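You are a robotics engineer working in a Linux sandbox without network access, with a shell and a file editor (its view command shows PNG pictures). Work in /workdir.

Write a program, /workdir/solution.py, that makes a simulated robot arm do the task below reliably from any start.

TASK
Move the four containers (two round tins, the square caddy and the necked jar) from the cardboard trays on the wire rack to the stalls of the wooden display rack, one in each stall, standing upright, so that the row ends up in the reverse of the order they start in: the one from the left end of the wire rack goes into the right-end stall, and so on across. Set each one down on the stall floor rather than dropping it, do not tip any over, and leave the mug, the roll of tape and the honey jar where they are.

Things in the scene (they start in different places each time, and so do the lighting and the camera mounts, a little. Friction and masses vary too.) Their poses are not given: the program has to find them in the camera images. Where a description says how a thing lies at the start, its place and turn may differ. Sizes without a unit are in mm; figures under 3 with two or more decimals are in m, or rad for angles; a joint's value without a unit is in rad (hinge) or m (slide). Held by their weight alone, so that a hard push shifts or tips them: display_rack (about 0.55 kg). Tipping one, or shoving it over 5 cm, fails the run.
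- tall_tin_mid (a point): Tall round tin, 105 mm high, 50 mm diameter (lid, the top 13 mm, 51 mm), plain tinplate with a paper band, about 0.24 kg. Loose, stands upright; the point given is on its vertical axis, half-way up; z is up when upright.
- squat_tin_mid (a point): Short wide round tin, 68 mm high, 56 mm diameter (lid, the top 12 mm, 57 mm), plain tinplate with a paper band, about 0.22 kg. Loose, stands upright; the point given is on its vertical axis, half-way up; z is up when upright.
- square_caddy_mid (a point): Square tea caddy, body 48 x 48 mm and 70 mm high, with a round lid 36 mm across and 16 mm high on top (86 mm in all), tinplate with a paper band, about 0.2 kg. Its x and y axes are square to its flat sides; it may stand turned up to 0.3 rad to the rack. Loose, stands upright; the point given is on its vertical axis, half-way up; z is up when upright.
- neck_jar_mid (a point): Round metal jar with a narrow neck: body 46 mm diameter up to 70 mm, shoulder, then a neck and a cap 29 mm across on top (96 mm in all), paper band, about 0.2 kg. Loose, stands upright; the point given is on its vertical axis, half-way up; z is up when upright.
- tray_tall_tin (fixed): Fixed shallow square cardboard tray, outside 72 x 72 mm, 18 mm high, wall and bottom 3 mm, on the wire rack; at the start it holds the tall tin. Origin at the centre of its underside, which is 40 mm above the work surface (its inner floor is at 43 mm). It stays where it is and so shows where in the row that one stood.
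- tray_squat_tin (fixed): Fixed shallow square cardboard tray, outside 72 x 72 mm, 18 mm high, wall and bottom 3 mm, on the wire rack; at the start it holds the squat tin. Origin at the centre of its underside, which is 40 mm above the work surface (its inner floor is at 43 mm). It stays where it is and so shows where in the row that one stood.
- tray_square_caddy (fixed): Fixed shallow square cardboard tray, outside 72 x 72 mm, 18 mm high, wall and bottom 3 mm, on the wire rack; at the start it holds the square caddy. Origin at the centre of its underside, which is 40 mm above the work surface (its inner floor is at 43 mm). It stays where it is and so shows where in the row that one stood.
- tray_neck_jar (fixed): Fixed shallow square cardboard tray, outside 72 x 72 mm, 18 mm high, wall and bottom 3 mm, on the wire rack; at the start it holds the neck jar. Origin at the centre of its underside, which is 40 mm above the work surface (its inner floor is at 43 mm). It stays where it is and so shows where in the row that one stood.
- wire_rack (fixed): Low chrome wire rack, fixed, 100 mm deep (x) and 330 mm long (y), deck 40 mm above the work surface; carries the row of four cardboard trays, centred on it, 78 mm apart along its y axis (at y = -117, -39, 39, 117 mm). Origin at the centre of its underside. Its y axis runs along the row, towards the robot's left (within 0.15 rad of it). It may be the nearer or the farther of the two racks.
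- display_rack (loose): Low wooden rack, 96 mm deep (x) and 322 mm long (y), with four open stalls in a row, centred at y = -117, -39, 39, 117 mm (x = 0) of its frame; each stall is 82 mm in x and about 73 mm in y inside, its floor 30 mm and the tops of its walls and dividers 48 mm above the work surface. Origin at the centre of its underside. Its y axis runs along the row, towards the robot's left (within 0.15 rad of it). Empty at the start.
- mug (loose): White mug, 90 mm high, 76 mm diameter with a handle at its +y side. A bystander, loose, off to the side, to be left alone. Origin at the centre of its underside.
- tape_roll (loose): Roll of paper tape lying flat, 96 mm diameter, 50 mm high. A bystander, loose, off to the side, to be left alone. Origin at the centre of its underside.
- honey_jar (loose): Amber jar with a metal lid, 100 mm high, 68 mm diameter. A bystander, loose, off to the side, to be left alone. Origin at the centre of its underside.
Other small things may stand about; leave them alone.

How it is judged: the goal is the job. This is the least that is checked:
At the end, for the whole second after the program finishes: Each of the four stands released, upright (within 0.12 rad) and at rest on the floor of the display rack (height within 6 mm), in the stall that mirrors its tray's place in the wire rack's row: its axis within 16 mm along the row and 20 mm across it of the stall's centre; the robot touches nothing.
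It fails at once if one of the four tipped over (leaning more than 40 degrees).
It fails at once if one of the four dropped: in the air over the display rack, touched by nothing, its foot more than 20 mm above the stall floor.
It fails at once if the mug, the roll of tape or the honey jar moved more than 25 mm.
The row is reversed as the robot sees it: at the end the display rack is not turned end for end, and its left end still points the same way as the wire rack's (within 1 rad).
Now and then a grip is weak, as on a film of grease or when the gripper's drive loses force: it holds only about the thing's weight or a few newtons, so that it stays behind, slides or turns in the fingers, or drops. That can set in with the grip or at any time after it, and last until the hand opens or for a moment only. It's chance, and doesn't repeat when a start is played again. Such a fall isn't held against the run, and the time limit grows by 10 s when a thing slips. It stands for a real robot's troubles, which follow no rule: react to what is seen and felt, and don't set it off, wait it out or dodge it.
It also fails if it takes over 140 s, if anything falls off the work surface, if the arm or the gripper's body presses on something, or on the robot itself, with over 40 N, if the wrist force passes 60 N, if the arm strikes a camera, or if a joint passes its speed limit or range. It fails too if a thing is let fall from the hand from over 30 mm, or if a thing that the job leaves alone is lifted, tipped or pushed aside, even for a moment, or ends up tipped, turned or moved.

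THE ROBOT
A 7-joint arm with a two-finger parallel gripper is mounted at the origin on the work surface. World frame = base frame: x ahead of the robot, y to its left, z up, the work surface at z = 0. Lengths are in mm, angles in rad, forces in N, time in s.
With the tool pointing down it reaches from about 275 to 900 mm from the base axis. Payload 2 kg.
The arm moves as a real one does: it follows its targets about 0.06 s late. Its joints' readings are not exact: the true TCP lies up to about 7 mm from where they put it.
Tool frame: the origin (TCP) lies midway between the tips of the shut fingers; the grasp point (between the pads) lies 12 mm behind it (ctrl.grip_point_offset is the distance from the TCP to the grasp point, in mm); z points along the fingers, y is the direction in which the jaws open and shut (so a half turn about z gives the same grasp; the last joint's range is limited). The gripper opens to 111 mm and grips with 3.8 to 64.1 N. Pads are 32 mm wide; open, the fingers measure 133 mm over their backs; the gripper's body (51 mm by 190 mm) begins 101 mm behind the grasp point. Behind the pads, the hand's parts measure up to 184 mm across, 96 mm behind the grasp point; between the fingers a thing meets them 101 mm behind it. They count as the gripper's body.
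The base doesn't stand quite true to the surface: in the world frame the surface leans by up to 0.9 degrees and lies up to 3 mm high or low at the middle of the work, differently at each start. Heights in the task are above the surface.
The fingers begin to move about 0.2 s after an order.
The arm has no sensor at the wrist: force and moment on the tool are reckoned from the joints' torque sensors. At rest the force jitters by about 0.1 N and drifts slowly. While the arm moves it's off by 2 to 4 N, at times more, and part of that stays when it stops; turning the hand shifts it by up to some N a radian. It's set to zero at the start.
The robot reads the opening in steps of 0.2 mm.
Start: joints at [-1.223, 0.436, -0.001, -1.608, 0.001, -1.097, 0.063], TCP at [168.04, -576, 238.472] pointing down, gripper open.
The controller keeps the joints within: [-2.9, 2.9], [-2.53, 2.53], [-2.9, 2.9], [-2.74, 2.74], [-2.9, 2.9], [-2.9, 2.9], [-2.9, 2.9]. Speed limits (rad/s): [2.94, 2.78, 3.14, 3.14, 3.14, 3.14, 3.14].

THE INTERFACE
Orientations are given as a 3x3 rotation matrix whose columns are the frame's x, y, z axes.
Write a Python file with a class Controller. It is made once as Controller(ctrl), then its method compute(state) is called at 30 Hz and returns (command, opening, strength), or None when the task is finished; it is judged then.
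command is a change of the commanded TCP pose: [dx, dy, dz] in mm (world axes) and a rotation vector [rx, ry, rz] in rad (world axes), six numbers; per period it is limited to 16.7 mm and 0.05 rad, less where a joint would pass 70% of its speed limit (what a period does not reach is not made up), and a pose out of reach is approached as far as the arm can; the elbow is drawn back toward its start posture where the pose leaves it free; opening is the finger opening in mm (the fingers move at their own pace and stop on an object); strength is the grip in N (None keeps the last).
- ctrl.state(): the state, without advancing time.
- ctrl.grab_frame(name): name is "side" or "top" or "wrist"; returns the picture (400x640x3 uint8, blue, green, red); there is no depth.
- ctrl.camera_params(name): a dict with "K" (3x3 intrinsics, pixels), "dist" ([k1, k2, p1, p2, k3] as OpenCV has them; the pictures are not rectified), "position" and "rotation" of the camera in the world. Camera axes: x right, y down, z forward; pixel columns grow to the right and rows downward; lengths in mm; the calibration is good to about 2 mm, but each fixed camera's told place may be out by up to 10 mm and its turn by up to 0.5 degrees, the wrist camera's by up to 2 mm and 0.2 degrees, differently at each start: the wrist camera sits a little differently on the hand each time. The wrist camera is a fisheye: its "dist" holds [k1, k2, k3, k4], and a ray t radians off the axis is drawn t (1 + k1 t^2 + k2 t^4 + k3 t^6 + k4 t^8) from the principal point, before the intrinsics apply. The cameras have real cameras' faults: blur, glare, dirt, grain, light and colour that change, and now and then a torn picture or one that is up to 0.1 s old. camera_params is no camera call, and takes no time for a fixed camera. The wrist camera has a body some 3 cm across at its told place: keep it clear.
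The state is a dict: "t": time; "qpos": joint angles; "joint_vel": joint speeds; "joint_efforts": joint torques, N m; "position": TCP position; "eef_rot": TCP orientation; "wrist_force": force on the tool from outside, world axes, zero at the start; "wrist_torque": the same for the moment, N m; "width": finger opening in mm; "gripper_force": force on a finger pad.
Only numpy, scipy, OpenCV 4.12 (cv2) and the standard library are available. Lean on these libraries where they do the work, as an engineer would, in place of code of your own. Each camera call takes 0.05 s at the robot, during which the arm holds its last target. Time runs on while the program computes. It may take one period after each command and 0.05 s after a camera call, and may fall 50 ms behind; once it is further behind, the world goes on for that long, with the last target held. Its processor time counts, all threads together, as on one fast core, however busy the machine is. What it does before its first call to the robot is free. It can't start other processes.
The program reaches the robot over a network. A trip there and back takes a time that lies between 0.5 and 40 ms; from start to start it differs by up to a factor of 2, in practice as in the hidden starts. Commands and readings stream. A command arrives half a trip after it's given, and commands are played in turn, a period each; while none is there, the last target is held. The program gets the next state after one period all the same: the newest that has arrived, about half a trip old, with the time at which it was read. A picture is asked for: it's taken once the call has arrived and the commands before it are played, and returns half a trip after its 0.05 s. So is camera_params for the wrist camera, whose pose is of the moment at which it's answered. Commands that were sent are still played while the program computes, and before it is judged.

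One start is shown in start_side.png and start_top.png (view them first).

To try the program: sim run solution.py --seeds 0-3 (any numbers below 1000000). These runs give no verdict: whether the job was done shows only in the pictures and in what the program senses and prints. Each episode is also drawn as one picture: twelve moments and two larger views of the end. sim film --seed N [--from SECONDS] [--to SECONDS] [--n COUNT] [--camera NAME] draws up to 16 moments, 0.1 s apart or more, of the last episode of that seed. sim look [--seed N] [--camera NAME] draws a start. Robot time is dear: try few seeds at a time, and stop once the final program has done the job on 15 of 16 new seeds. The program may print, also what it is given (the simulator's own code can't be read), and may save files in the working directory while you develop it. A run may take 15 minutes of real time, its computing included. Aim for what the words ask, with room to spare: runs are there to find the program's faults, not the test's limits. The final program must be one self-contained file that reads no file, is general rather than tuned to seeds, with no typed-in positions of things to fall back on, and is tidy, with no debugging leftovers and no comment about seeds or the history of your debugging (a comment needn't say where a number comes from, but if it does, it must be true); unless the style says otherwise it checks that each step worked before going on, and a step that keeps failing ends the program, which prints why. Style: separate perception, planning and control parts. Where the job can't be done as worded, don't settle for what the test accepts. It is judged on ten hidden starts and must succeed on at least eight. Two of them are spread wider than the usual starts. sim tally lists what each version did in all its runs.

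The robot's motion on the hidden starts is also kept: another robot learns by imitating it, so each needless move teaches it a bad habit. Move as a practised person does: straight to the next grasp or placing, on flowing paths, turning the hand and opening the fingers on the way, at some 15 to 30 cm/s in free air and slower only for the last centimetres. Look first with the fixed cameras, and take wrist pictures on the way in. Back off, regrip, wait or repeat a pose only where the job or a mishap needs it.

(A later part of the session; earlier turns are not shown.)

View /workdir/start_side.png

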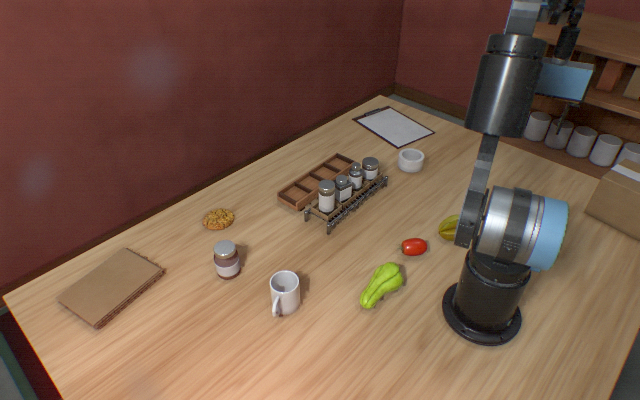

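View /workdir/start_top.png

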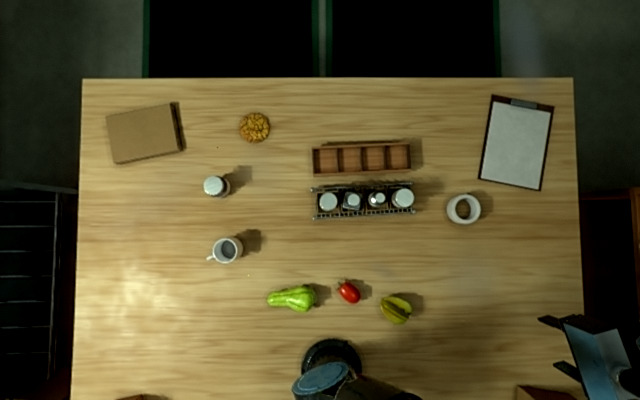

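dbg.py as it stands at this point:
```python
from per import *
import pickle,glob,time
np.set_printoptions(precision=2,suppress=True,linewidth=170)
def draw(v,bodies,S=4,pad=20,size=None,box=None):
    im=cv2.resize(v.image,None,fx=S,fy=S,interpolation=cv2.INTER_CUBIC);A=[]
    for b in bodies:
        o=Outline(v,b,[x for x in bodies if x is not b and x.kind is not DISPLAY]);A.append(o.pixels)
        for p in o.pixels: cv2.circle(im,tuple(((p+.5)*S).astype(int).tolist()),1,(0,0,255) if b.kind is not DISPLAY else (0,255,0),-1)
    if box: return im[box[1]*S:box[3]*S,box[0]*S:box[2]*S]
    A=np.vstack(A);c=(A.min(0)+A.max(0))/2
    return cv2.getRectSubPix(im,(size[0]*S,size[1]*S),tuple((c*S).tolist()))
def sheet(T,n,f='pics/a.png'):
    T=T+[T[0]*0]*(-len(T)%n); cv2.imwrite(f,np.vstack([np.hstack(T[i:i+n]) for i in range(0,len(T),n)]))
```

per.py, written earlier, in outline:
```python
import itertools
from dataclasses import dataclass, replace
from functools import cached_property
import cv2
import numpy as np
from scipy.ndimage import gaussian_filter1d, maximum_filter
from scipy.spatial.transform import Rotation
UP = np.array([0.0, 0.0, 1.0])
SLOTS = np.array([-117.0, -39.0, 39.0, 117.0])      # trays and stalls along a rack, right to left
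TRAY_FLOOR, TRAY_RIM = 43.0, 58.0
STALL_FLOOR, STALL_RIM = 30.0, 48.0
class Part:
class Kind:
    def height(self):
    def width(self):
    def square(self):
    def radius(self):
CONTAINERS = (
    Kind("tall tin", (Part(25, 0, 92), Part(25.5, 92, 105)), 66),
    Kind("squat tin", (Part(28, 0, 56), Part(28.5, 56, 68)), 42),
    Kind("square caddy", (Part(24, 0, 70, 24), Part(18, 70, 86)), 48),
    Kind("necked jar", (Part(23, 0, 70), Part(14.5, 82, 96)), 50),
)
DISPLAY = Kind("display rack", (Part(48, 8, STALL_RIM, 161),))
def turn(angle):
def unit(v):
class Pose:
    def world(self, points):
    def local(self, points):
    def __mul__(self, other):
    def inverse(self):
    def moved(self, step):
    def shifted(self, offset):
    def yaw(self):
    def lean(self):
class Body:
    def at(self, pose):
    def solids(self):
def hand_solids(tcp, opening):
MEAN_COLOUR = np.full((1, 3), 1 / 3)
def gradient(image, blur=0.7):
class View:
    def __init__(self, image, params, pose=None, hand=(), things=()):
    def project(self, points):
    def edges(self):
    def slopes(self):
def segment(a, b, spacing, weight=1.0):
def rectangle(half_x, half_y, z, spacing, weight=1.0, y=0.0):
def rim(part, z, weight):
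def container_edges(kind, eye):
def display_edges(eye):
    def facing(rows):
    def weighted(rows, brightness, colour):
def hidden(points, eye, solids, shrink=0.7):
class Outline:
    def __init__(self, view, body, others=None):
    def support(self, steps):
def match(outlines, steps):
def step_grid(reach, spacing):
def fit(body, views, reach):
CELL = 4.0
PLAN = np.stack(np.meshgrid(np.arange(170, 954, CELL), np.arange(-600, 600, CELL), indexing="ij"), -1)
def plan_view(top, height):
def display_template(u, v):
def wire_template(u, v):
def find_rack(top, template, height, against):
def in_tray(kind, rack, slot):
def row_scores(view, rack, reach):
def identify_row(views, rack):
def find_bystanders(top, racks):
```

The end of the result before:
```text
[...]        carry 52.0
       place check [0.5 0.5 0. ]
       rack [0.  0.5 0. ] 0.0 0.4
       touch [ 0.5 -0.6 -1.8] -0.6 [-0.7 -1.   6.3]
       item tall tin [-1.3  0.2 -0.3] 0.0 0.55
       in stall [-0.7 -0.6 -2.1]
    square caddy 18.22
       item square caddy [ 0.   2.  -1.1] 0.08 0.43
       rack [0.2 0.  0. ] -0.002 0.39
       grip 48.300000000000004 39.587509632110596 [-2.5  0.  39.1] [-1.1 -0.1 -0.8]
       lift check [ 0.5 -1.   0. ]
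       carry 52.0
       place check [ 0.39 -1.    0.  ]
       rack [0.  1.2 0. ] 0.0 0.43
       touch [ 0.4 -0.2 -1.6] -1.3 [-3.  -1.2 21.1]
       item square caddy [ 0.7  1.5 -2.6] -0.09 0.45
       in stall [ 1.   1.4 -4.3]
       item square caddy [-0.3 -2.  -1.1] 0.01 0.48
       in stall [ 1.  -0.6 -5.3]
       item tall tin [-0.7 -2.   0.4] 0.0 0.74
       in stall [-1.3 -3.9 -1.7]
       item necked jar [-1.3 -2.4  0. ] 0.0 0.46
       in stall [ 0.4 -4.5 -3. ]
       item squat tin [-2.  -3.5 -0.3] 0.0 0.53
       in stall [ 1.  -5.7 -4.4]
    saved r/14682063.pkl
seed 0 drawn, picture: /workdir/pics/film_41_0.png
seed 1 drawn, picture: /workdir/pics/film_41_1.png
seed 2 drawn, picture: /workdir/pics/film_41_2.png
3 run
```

```bash
cd /workdir; cat > v5.py <<'E'
from dbg import *
import sys
T=[]
for f in sys.argv[1:]:
    d=pickle.load(open(f,'rb'))
    for k in range(4):
        T+=[cv2.resize(d['frames'][3+4*k+j][1][175:250,270:345],None,fx=3.2,fy=3.2,interpolation=cv2.INTER_CUBIC) for j in range(4)]
sheet(T,8)
d=pickle.load(open(sys.argv[2],'rb'))
p0=None
for st,p,o in d['log']:
    if 8.6<st['t']<13.2: print('%.3f'%st['t'],p,st['position']-p,st['wrist_force'],'%.1f %.1f %d'%(st['width'],st['gripper_force'],o),0 if p0 is None else round(np.linalg.norm(st['position']-p0['position'])/(st['t']-p0['t']+1e-9)))
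    p0=st
E
python3 v5.py r/14677923.pkl r/14676643.pkl r/14682063.pkl
```

View /workdir/pics/a.png

```text
8.617 [515.35 -42.57 154.62] [-8.4  -4.17 -6.23] [-2.11  1.08 -0.75] 77.9 0.0 78 184
8.650 [520.01 -40.45 156.28] [-10.71  -5.66  -3.32] [-1.89 -0.42 -0.14] 77.9 0.0 78 155
8.683 [525.53 -37.94 157.35] [-13.45  -7.34  -0.94] [-2.23 -0.98 -0.16] 77.9 0.0 78 135
8.717 [531.81 -35.09 157.96] [-16.36  -8.96   0.94] [-3.25 -0.38 -0.51] 77.9 0.0 78 131
8.750 [538.81 -31.91 158.26] [-19.15 -10.35   2.46] [-2.92  0.11 -0.  ] 77.9 0.0 78 148
8.783 [546.51 -28.41 158.38] [-21.65 -11.52   3.54] [-2.6   1.    0.22] 77.9 0.0 78 175
8.817 [554.85 -24.63 158.42] [-23.89 -12.52   4.13] [-3.23 -1.24  1.  ] 77.9 0.0 78 201
8.850 [563.29 -20.79 158.43] [-25.44 -13.11   4.28] [-2.77 -0.21  1.51] 77.9 0.0 78 229
8.883 [571.74 -16.96 158.43] [-26.31 -13.34   4.14] [-2.62 -0.87  0.45] 77.9 0.0 78 252
8.917 [580.18 -13.12 158.43] [-26.63 -13.33   3.8 ] [-3.45 -0.29 -0.09] 77.9 0.0 78 270
8.950 [588.63  -9.29 158.43] [-26.55 -13.09   3.35] [-2.52  0.26 -0.96] 77.9 0.0 78 284
8.983 [597.07  -5.45 158.43] [-26.37 -12.83   2.85] [-1.43  0.35 -0.58] 77.9 0.0 78 287
9.017 [605.52  -1.62 158.43] [-26.25 -12.55   2.38] [-1.32 -2.13 -0.61] 77.9 0.0 78 285
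9.050 [613.96   2.22 158.43] [-26.21 -12.42   2.  ] [-0.33  0.47  0.7 ] 77.9 0.0 78 282
9.083 [622.41   6.05 158.43] [-26.28 -12.37   1.7 ] [ 0.1  -1.4   0.05] 77.9 0.0 78 277
9.117 [630.85   9.89 158.42] [-26.32 -12.37   1.56] [-2.4  -1.35  0.48] 77.9 0.0 78 276
9.150 [639.25  13.7  158.39] [-26.3  -12.42   1.59] [-0.73 -1.24  1.13] 77.9 0.0 78 277
9.183 [647.08  17.26 158.29] [-25.7  -12.22   1.73] [-0.68  0.68 -0.15] 77.9 0.0 78 277
9.217 [654.21  20.5  158.04] [-24.36 -11.7    2.1 ] [-1.9   0.47  0.31] 77.9 0.0 78 277
9.250 [660.62  23.41 157.51] [-22.34 -10.86   2.7 ] [-1.51  0.46 -0.09] 77.9 0.0 78 277
9.283 [666.28  25.98 156.55] [-19.87  -9.79   3.54] [-1.66  1.7   0.18] 77.9 0.0 78 268
9.317 [671.11  28.17 155.02] [-17.11  -8.49   4.71] [-0.8   1.16  1.28] 77.9 0.0 78 250
9.350 [674.99  29.94 152.89] [-14.15  -7.15   6.18] [-0.72  0.84  1.18] 77.9 0.0 78 226
9.383 [678.    31.3  150.19] [-11.2   -5.72   7.79] [-0.97  0.21 -0.1 ] 77.9 0.0 78 201
9.417 [680.37  32.38 146.73] [-8.46 -4.46  9.71] [-0.44  0.18  0.2 ] 77.9 0.0 78 174
9.450 [682.22  33.22 142.26] [-6.13 -3.39 12.08] [ 0.57 -0.39  1.42] 77.9 0.0 78 152
9.483 [683.52  33.81 136.76] [-4.4  -2.53 14.85] [ 1.18 -0.68  1.5 ] 77.9 0.0 78 130
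9.517 [684.32  34.17 130.37] [-3.23 -1.9  17.81] [0.2  1.07 2.98] 77.9 0.0 78 122
9.550 [684.75  34.37 123.17] [-2.1  -1.32 20.76] [0.34 1.51 2.94] 77.9 0.0 78 138
9.583 [684.94  34.46 115.34] [-0.89 -0.82 23.57] [-0.53  1.86  2.97] 77.9 0.0 78 157
9.617 [685.01  34.49 108.04] [ 0.26 -0.24 24.99] [0.42 1.44 3.63] 77.9 0.0 78 181
9.650 [685.04  34.5  101.51] [ 0.97  0.31 24.7 ] [1.3  0.57 3.7 ] 77.9 0.0 78 206
9.683 [685.04  34.5   95.75] [ 1.1   0.76 22.94] [1.71 0.91 2.28] 77.9 0.0 78 226
9.717 [685.05  34.5   90.76] [ 0.71  0.96 20.14] [-0.43  1.88  2.14] 77.9 0.0 78 234
9.750 [685.05  34.5   86.54] [ 0.    0.97 16.87] [-0.87  1.41  2.27] 77.9 0.0 78 226
9.783 [685.05  34.5   83.08] [-0.76  0.85 13.5 ] [-1.84 -0.28  0.75] 77.9 0.0 78 206
9.817 [685.05  34.5   80.41] [-1.31  0.65 10.27] [-0.79  0.72  0.67] 77.9 0.0 78 178
9.850 [685.05  34.5   78.51] [-1.61  0.48  7.27] [-0.59  0.19  0.14] 77.9 0.0 78 147
9.883 [685.05  34.5   77.55] [-1.63  0.33  4.41] [-0.91  0.66 -0.46] 77.9 0.0 78 115
9.917 [685.05  34.5   76.93] [-1.51  0.19  2.15] [-1.11  0.95 -0.1 ] 77.9 0.0 78 86
9.950 [685.05  34.5   76.93] [-1.32  0.1   0.25] [-0.67  0.11 -0.41] 77.9 0.0 0 58
9.983 [685.05  34.5   76.93] [-1.08  0.05 -0.72] [-0.94 -0.06 -0.68] 77.9 0.0 0 30
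10.017 [685.05  34.5   76.93] [-0.81  0.01 -0.93] [-0.71  0.17 -0.24] 77.9 0.0 0 10
10.050 [685.05  34.5   76.93] [-0.66 -0.05 -0.79] [-0.22  0.15  0.58] 77.9 0.0 0 6
10.150 [685.05  34.5   76.93] [-0.44 -0.2  -0.06] [-0.05  0.04  0.52] 77.9 0.0 0 8
10.183 [685.05  34.5   76.93] [-0.36 -0.21  0.18] [0.23 0.06 0.22] 76.9 0.0 0 8
10.217 [685.05  34.5   76.93] [-0.33 -0.2   0.34] [ 0.36 -0.2  -0.24] 71.6 0.0 0 5
10.250 [685.05  34.5   76.93] [-0.31 -0.26  0.42] [ 0.06 -0.13 -0.4 ] 64.3 0.0 0 3
10.283 [685.05  34.5   76.93] [-0.28 -0.32  0.44] [ 0.13 -0.14 -0.37] 55.7 0.0 0 2
10.317 [685.05  34.5   76.93] [-0.48 -0.42  0.5 ] [-7.25 -0.56  2.6 ] 46.6 0.5 0 7
10.350 [685.05  34.5   77.53] [-0.18 -0.37 -0.07] [-0.27 -0.37 -2.36] 45.2 40.0 0 9
10.383 [685.05  34.5   78.35] [-0.1  -0.33 -0.88] [ 0.47 -0.26 -2.41] 45.2 40.0 0 3
10.417 [685.05  34.5   80.02] [-0.16 -0.26 -2.57] [ 0.1  -0.33 -2.68] 45.2 40.0 0 3
10.450 [685.05  34.5   82.43] [-0.1  -0.16 -4.89] [ 0.26 -0.18 -2.46] 45.2 40.0 0 4
10.483 [685.05  34.5   85.51] [-0.19 -0.11 -7.65] [ 0.62  0.16 -2.68] 45.2 40.0 0 10
10.517 [685.05  34.5   89.29] [ -0.55  -0.06 -10.56] [ 0.78  0.57 -3.8 ] 45.2 40.0 0 28
10.550 [685.05  34.5   93.17] [ -0.94  -0.07 -12.77] [ 0.07  0.6  -5.23] 45.2 40.0 0 52
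10.583 [685.05  34.5   96.39] [ -1.28  -0.1  -13.4 ] [ 0.56  1.07 -5.93] 45.2 40.0 0 78
10.617 [685.05  34.5   98.93] [ -1.36  -0.12 -12.43] [ 0.97  0.26 -5.88] 45.2 39.9 0 105
10.650 [684.7   34.48 101.62] [ -0.76  -0.13 -10.92] [-0.03  0.77 -4.86] 45.2 40.0 0 126
10.750 [684.19  34.45 105.05] [ 2.38  0.05 -3.38] [ 0.55 -0.31 -2.38] 45.2 39.9 0 113
10.783 [683.31  34.41 109.2 ] [ 3.79  0.11 -6.07] [ 1.64  0.06 -3.06] 45.2 39.9 0 47
10.817 [681.73  34.32 113.6 ] [ 4.69  0.23 -9.39] [ 2.12  0.59 -4.2 ] 45.2 39.9 0 38
10.850 [679.58  34.2  117.03] [  5.27   0.35 -11.34] [ 1.99  1.25 -4.83] 45.2 39.9 0 65
10.883 [676.79  34.05 119.63] [  6.28   0.45 -11.61] [ 2.91  0.62 -5.4 ] 45.2 40.0 0 88
10.917 [673.09  33.85 121.62] [  8.48   0.56 -10.29] [ 1.5   1.26 -5.46] 45.2 40.0 0 109
10.950 [668.33  33.59 123.01] [11.76  0.68 -8.02] [ 1.2   0.86 -4.63] 45.2 39.9 0 119
10.983 [662.66  33.28 123.84] [15.48  0.74 -5.31] [ 3.    1.28 -3.21] 45.2 39.9 0 121
11.017 [656.18  32.92 124.25] [18.7   0.77 -2.82] [ 3.82  1.57 -2.96] 45.2 39.9 0 131
11.050 [648.91  32.52 124.43] [21.51  0.8  -0.88] [ 3.64  1.39 -2.28] 45.2 39.9 0 148
11.083 [640.88  32.09 124.48] [24.05  0.87  0.39] [ 2.86  1.25 -2.19] 45.2 39.9 0 170
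11.117 [632.08  31.6  124.49] [26.36  0.98  1.03] [ 2.93  0.93 -3.37] 45.2 39.9 0 196
11.150 [622.81  31.1  124.49] [28.23  1.07  1.21] [ 3.56 -0.61 -2.22] 45.2 39.9 0 223
11.183 [613.54  30.59 124.49] [29.23  1.08  1.09] [ 2.79  1.26 -1.65] 45.2 39.9 0 249
11.217 [604.27  30.08 124.49] [29.56  1.08  0.84] [ 1.76 -0.49 -3.12] 45.2 39.9 0 268
11.250 [595.    29.58 124.49] [29.28  1.05  0.64] [ 1.93  0.36 -3.86] 45.2 39.9 0 287
11.283 [585.73  29.07 124.49] [28.8   0.98  0.59] [ 1.77 -1.05 -3.05] 45.2 39.9 0 293
11.317 [576.46  28.56 124.49] [28.35  0.95  0.7 ] [ 2.26  1.75 -2.28] 45.2 40.0 0 291
11.350 [567.19  28.05 124.49] [28.14  0.96  0.93] [ 2.27  0.77 -3.68] 45.2 40.0 0 285
11.383 [557.92  27.55 124.49] [28.08  1.02  1.14] [ 2.46  1.71 -1.46] 45.2 39.9 0 280
11.417 [549.03  27.06 124.48] [27.81  1.09  1.35] [ 2.01 -0.07 -2.84] 45.2 40.0 0 275
11.450 [540.91  26.62 124.44] [26.76  1.1   1.52] [ 2.07 -0.08 -1.9 ] 45.2 39.9 0 276
11.483 [533.55  26.21 124.28] [24.96  1.08  1.75] [ 1.82  0.09 -2.6 ] 45.2 39.9 0 275
11.517 [526.97  25.85 123.9 ] [22.53  0.98  2.18] [ 1.27  0.59 -2.78] 45.2 40.0 0 270
11.550 [521.21  25.54 123.14] [19.72  0.89  3.02] [ 0.54  1.33 -2.39] 45.2 40.0 0 258
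11.583 [516.33  25.27 121.82] [16.8   0.8   4.39] [ 1.01  1.15 -2.87] 45.2 40.0 0 234
11.617 [512.5   25.06 119.89] [13.87  0.71  6.27] [-1.01 -0.21 -2.97] 45.2 40.0 0 203
11.650 [509.57  24.9  117.36] [11.05  0.7   8.5 ] [ 0.31 -0.62 -2.14] 45.2 40.0 0 173
11.683 [507.23  24.77 113.94] [ 8.67  0.67 11.14] [-0.71 -0.7  -2.37] 45.2 40.0 0 144
11.717 [505.59  24.68 110.05] [ 6.58  0.67 13.67] [-0.32  0.1  -1.77] 45.2 40.0 0 119
11.750 [504.58  24.63 106.73] [ 4.82  0.66 14.94] [-0.18  1.24 -1.89] 45.2 40.0 0 103
11.783 [503.89  24.59 104.11] [ 3.69  0.68 14.69] [-0.97 -0.06 -1.26] 45.2 40.0 0 102
11.817 [503.84  24.55 101.39] [ 2.52  0.73 13.88] [-1.09 -0.52 -0.93] 45.2 40.0 0 112
11.925 [503.76  24.5   97.93] [-0.81  0.27  6.52] [ 0.21 -0.27 -2.82] 45.2 40.0 0 105
11.958 [503.69  24.45  93.69] [-1.02  0.16  9.15] [-0.08  0.04 -0.57] 45.2 40.0 0 49
11.992 [503.65  24.42  88.86] [-0.22  0.11 12.31] [-0.53  0.06 -0.67] 45.2 40.0 0 55
12.025 [503.64  24.42  84.57] [ 1.07 -0.03 14.28] [ 0.07 -0.51  0.23] 45.2 40.0 0 79
12.058 [503.63  24.42  81.06] [ 2.05 -0.15 14.52] [-0.09 -0.38  1.34] 45.2 39.9 0 103
12.092 [503.63  24.42  78.31] [ 2.34 -0.24 13.07] [ 0.06 -0.29  0.93] 45.2 39.9 0 126
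12.125 [503.63  24.42  76.34] [ 1.86 -0.33 10.34] [ 0.4   0.3  -1.08] 45.2 39.9 0 142
12.158 [503.63  24.42  75.11] [ 0.81 -0.38  6.89] [ 1.06 -0.1  -2.38] 45.2 40.0 0 144
12.192 [503.63  24.42  74.27] [-0.38 -0.44  3.58] [-0.04  1.11 -2.54] 45.2 40.0 0 129
12.225 [503.63  24.42  73.44] [-1.35 -0.51  1.22] [-1.37  1.59 -1.77] 45.2 40.0 0 100
12.258 [503.63  24.42  72.61] [-1.94 -0.54 -0.1 ] [-0.92  0.38 -1.99] 45.2 40.0 0 67
12.292 [503.63  24.42  71.77] [-2.01 -0.58 -0.44] [-1.1   0.61 -0.6 ] 45.2 40.0 0 35
12.325 [503.63  24.42  70.94] [-1.66 -0.55 -0.08] [-0.99 -0.01 -0.55] 45.2 39.9 0 18
12.358 [503.63  24.42  70.11] [-1.01 -0.48  0.73] [-1.2  -0.1  -0.41] 45.2 40.0 0 20
12.392 [503.63  24.42  69.27] [-0.35 -0.37  1.52] [-1.36 -0.18 -1.03] 45.2 39.9 0 20
12.425 [503.63  24.42  68.44] [ 0.16 -0.3   2.27] [-1.58  0.16 -0.12] 45.2 39.9 0 16
12.458 [503.63  24.42  67.61] [ 0.54 -0.27  2.94] [-1.84  0.09  0.25] 45.2 39.9 0 12
12.492 [503.63  24.42  66.77] [ 0.74 -0.19  3.41] [-1.82  0.37  0.22] 45.2 39.9 0 13
12.525 [503.63  24.42  65.94] [ 0.8  -0.18  3.65] [-1.76  0.5   0.8 ] 45.2 39.9 0 18
12.558 [503.63  24.42  65.11] [ 0.76 -0.17  3.74] [-1.38  0.24  0.75] 45.2 39.9 0 22
12.592 [503.63  24.42  64.27] [ 0.66 -0.17  3.68] [-1.34  1.14  0.71] 45.2 39.9 0 27
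12.625 [503.63  24.42  63.44] [ 0.52 -0.23  3.53] [-1.2   1.33  0.43] 45.2 40.0 0 30
12.658 [503.63  24.42  66.6 ] [ 0.59 -0.11  0.  ] [-8.14  6.9  60.66] 45.2 40.1 74 12
12.692 [503.63  24.42  66.6 ] [ 0.66 -0.07 -0.  ] [-10.58   6.    61.52] 45.2 40.1 74 2
12.725 [503.63  24.42  66.6 ] [ 0.64 -0.05  0.1 ] [-6.87  3.58 34.95] 45.2 40.0 74 3
12.758 [503.63  24.42  66.6 ] [ 0.62 -0.03  0.24] [-3.45  1.15  5.02] 45.2 40.0 74 4
12.792 [503.63  24.42  66.6 ] [ 0.67 -0.04  0.29] [-2.28  1.4   2.77] 45.2 40.0 74 2
12.825 [503.63  24.42  66.6 ] [ 0.69 -0.02  0.25] [-1.97  2.45  9.21] 45.2 40.0 74 1
12.858 [503.63  24.42  66.6 ] [ 0.67 -0.02  0.23] [-1.89  2.24  9.64] 45.2 40.0 74 1
12.892 [503.63  24.42  66.6 ] [ 0.71 -0.02  0.21] [-0.49  1.45  3.11] 46.2 0.0 74 1
12.925 [503.63  24.42  66.6 ] [ 0.6  -0.    0.16] [-1.12  1.16  2.61] 51.5 0.0 74 4
12.958 [503.63  24.42  67.22] [ 0.48  0.01 -0.51] [-1.39  1.16  2.31] 58.8 0.0 82 4
13.058 [503.63  24.42  68.16] [ 0.28  0.06 -1.52] [-1.16  0.78  2.53] 72.0 0.0 82 2
13.092 [503.63  24.42  70.02] [ 0.28  0.14 -3.37] [-0.99  0.91  2.41] 73.1 0.0 82 2
13.125 [503.63  24.42  72.65] [ 0.19  0.16 -5.96] [-0.68  0.65  2.14] 73.5 0.0 82 3
13.158 [503.63  24.42  76.05] [-0.41  0.11 -9.04] [-1.1   0.36  1.3 ] 73.7 0.0 82 21
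13.192 [503.63  24.42  80.2 ] [ -1.35   0.02 -12.23] [-1.52  0.33  0.16] 73.9 0.0 82 40
```

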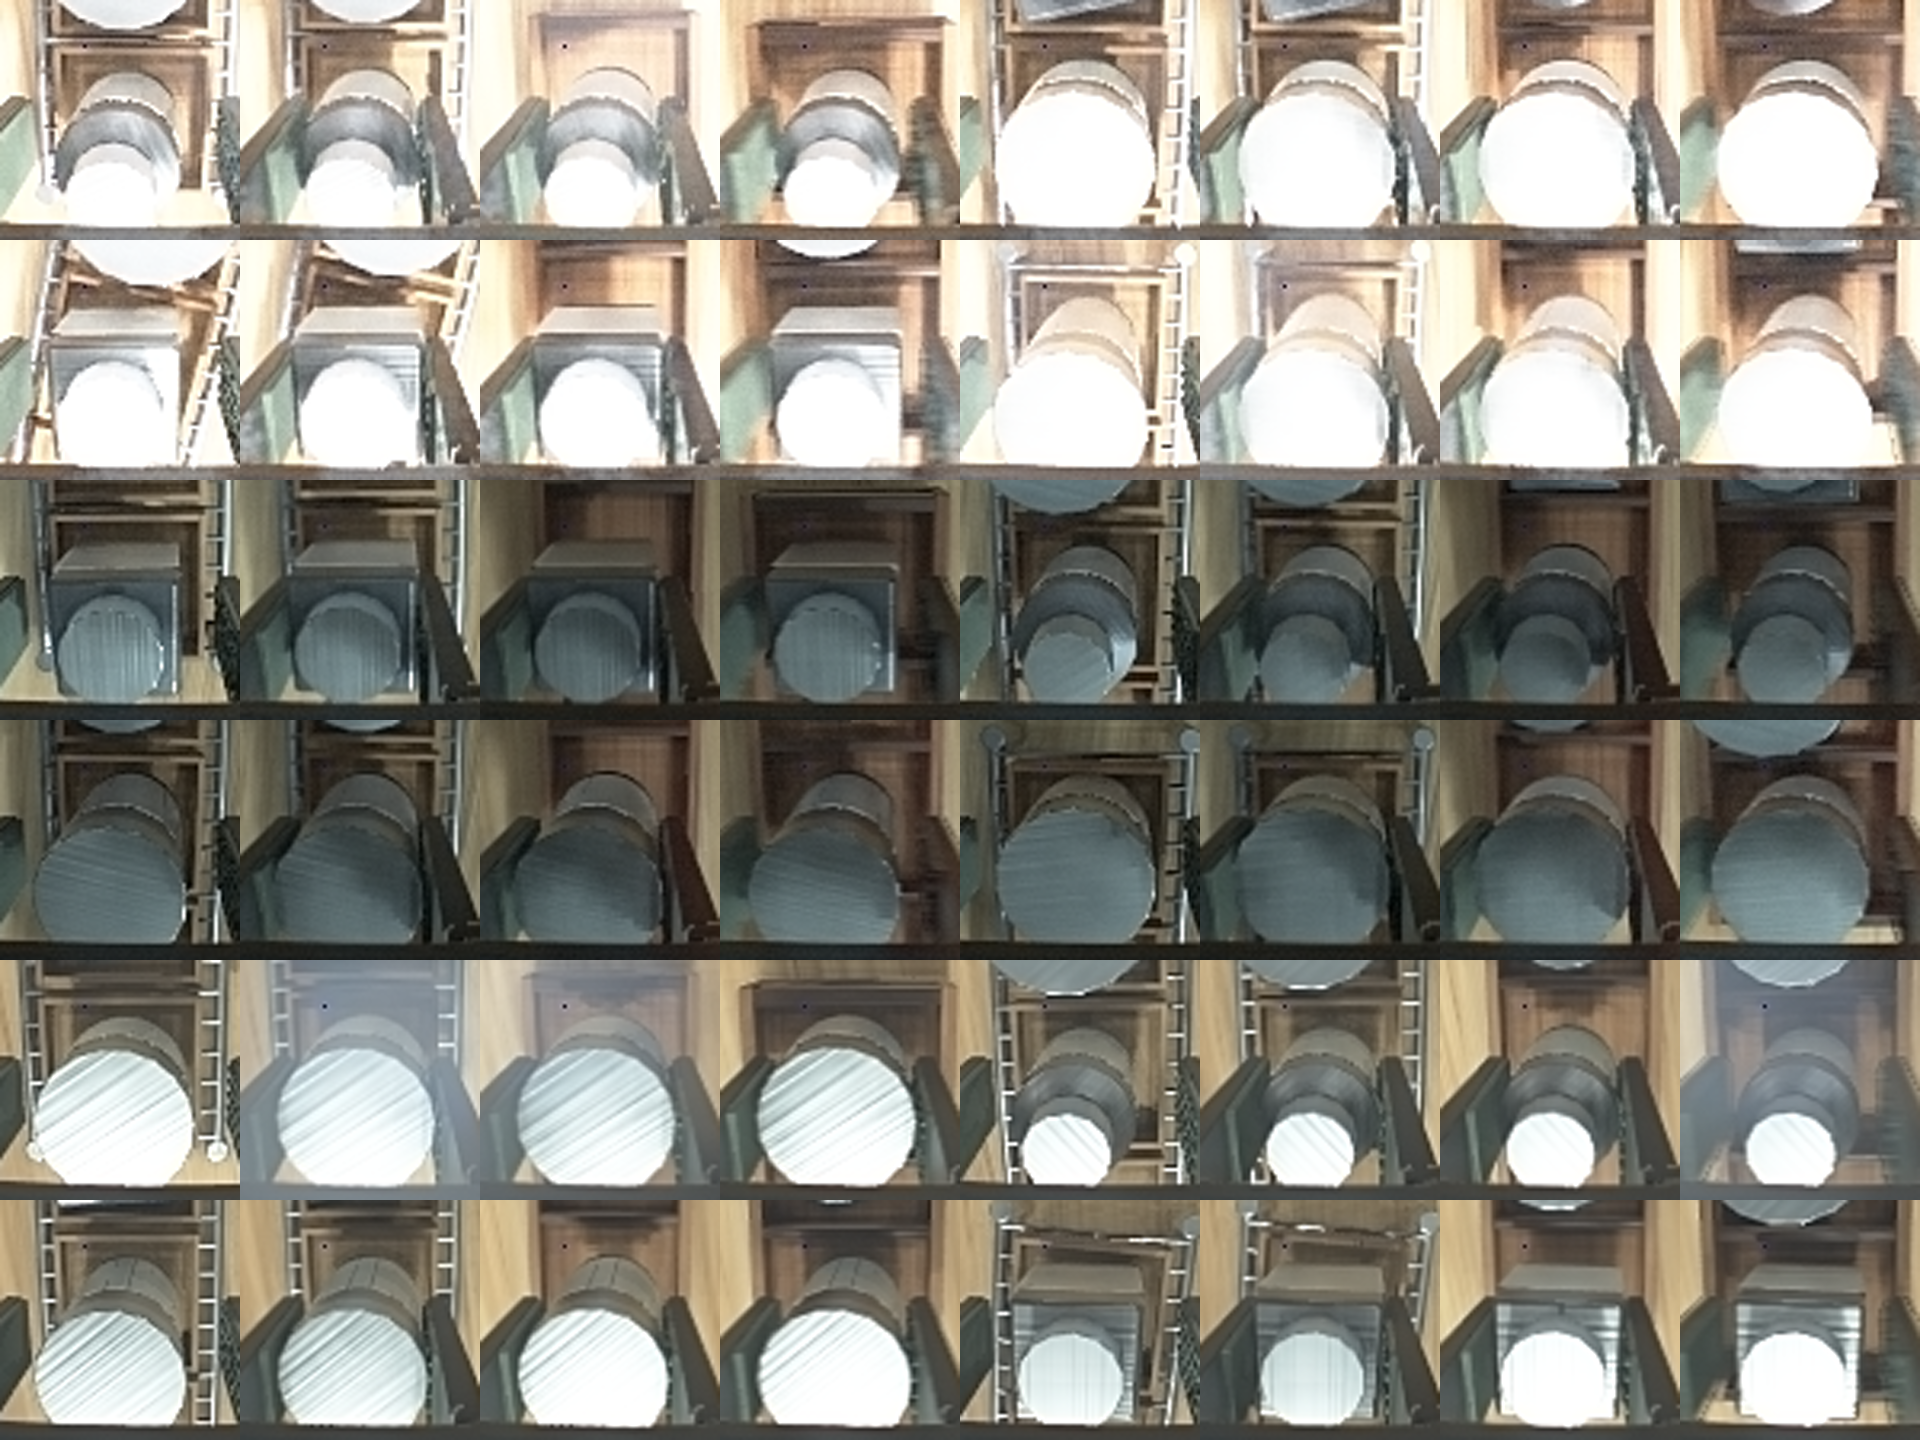

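```bash
cd /workdir; cat > v6.py <<'E'
from dbg import *
import per
acc={k.name:[] for k in CONTAINERS}; Z={k.name:[] for k in CONTAINERS}
zs=np.arange(0,106,2.)
for f in sorted(glob.glob('f/p*.pkl')):
    d=pickle.load(open(f,'rb')); top=View(*d['top']);side=View(*d['side'])
    w,s2=find_rack(top,wire_template,115,0); dp,s1=find_rack(top,display_template,45,1)
    ks,m=identify_row([(top,10),(side,25)],w)
    B=[fit(in_tray(k,w,i),[top],[12,12,0,0,0,.3*k.square])[0] for i,k in enumerate(ks)]
    V=[View(im,p,hand=hand_solids(Pose(st['position'],st['eef_rot']),st['width'])) for im,p,st in d['w']]
    sh,_=row_shift(V[0],B,30,12); B=[b.at(b.pose.shifted(sh)) for b in B]
    for v in V: v.things=B
    BB=[fit(b,V,[6,6,9,0,0,.2*b.kind.square])[0] for b in B]
    zm=np.mean([b.pose.p[2] for b in BB])
    for i,b in enumerate(BB):
        Z[b.kind.name].append([b.pose.p[2]-zm,fit(b,V[:1],[4,4,9,0,0,0])[0].pose.p[2]-b.pose.p[2],fit(b,V[1:2],[4,4,9,0,0,0])[0].pose.p[2]-b.pose.p[2]])
        old=per.container_edges; r=[]
        for z in zs:
            part=b.kind.parts[int(z>b.kind.parts[0].top)]
            per.container_edges=lambda k,e:rim(part,z,1.)
            r.append(match([Outline(v,b) for v in (V[1],V[3],V[4])],np.zeros((1,6)))[0])
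        per.container_edges=old; acc[b.kind.name].append(r)
for k in acc: print(k,np.median(Z[k],0),np.std(Z[k],0),'\n',' '.join('%d:%d'%(z,100*a) for z,a in zip(zs,np.mean(acc[k],0))))
E
python3 v6.py
```

```text
tall tin [ 0.8  -2.31  0.04] [1.28 1.67 1.24] 
 0:19 2:20 4:21 6:21 8:22 10:24 12:26 14:28 16:29 18:28 20:26 22:24 24:23 26:23 28:22 30:21 32:20 34:19 36:17 38:16 40:15 42:15 44:14 46:14 48:14 50:13 52:13 54:13 56:12 58:13 60:12 62:12 64:12 66:11 68:12 70:13 72:16 74:19 76:26 78:31 80:28 82:22 84:19 86:16 88:15 90:16 92:18 94:23 96:21 98:22 100:25 102:31 104:45
squat tin [-0.   -3.13 -1.85] [1.51 1.53 1.64] 
 0:23 2:24 4:25 6:26 8:27 10:27 12:27 14:27 16:26 18:24 20:23 22:21 24:20 26:19 28:18 30:17 32:16 34:15 36:15 38:14 40:15 42:15 44:16 46:19 48:22 50:22 52:20 54:19 56:22 58:28 60:31 62:34 64:39 66:46 68:53 70:49 72:39 74:31 76:25 78:21 80:18 82:16 84:14 86:12 88:12 90:12 92:11 94:10 96:9 98:8 100:8 102:9 104:8
square caddy [-0.91 -3.43 -0.92] [1.18 2.57 2.36] 
 0:20 2:22 4:24 6:25 8:25 10:26 12:28 14:28 16:27 18:25 20:24 22:23 24:22 26:22 28:20 30:18 32:16 34:13 36:11 38:10 40:9 42:8 44:8 46:8 48:9 50:11 52:14 54:17 56:22 58:28 60:27 62:25 64:27 66:29 68:32 70:34 72:26 74:29 76:30 78:30 80:32 82:36 84:41 86:46 88:43 90:36 92:28 94:23 96:20 98:17 100:13 102:10 104:9
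necked jar [ 0.51 -1.95 -1.68] [1.26 1.4  1.69] 
 0:19 2:21 4:23 6:25 8:27 10:29 12:30 14:31 16:30 18:30 20:28 22:26 24:25 26:24 28:22 30:21 32:20 34:19 36:18 38:17 40:17 42:17 44:17 46:17 48:17 50:17 52:18 54:21 56:22 58:25 60:27 62:25 64:24 66:23 68:26 70:30 72:9 74:12 76:17 78:21 80:24 82:26 84:25 86:25 88:25 90:25 92:28 94:36 96:43 98:38 100:30 102:24 104:19
```

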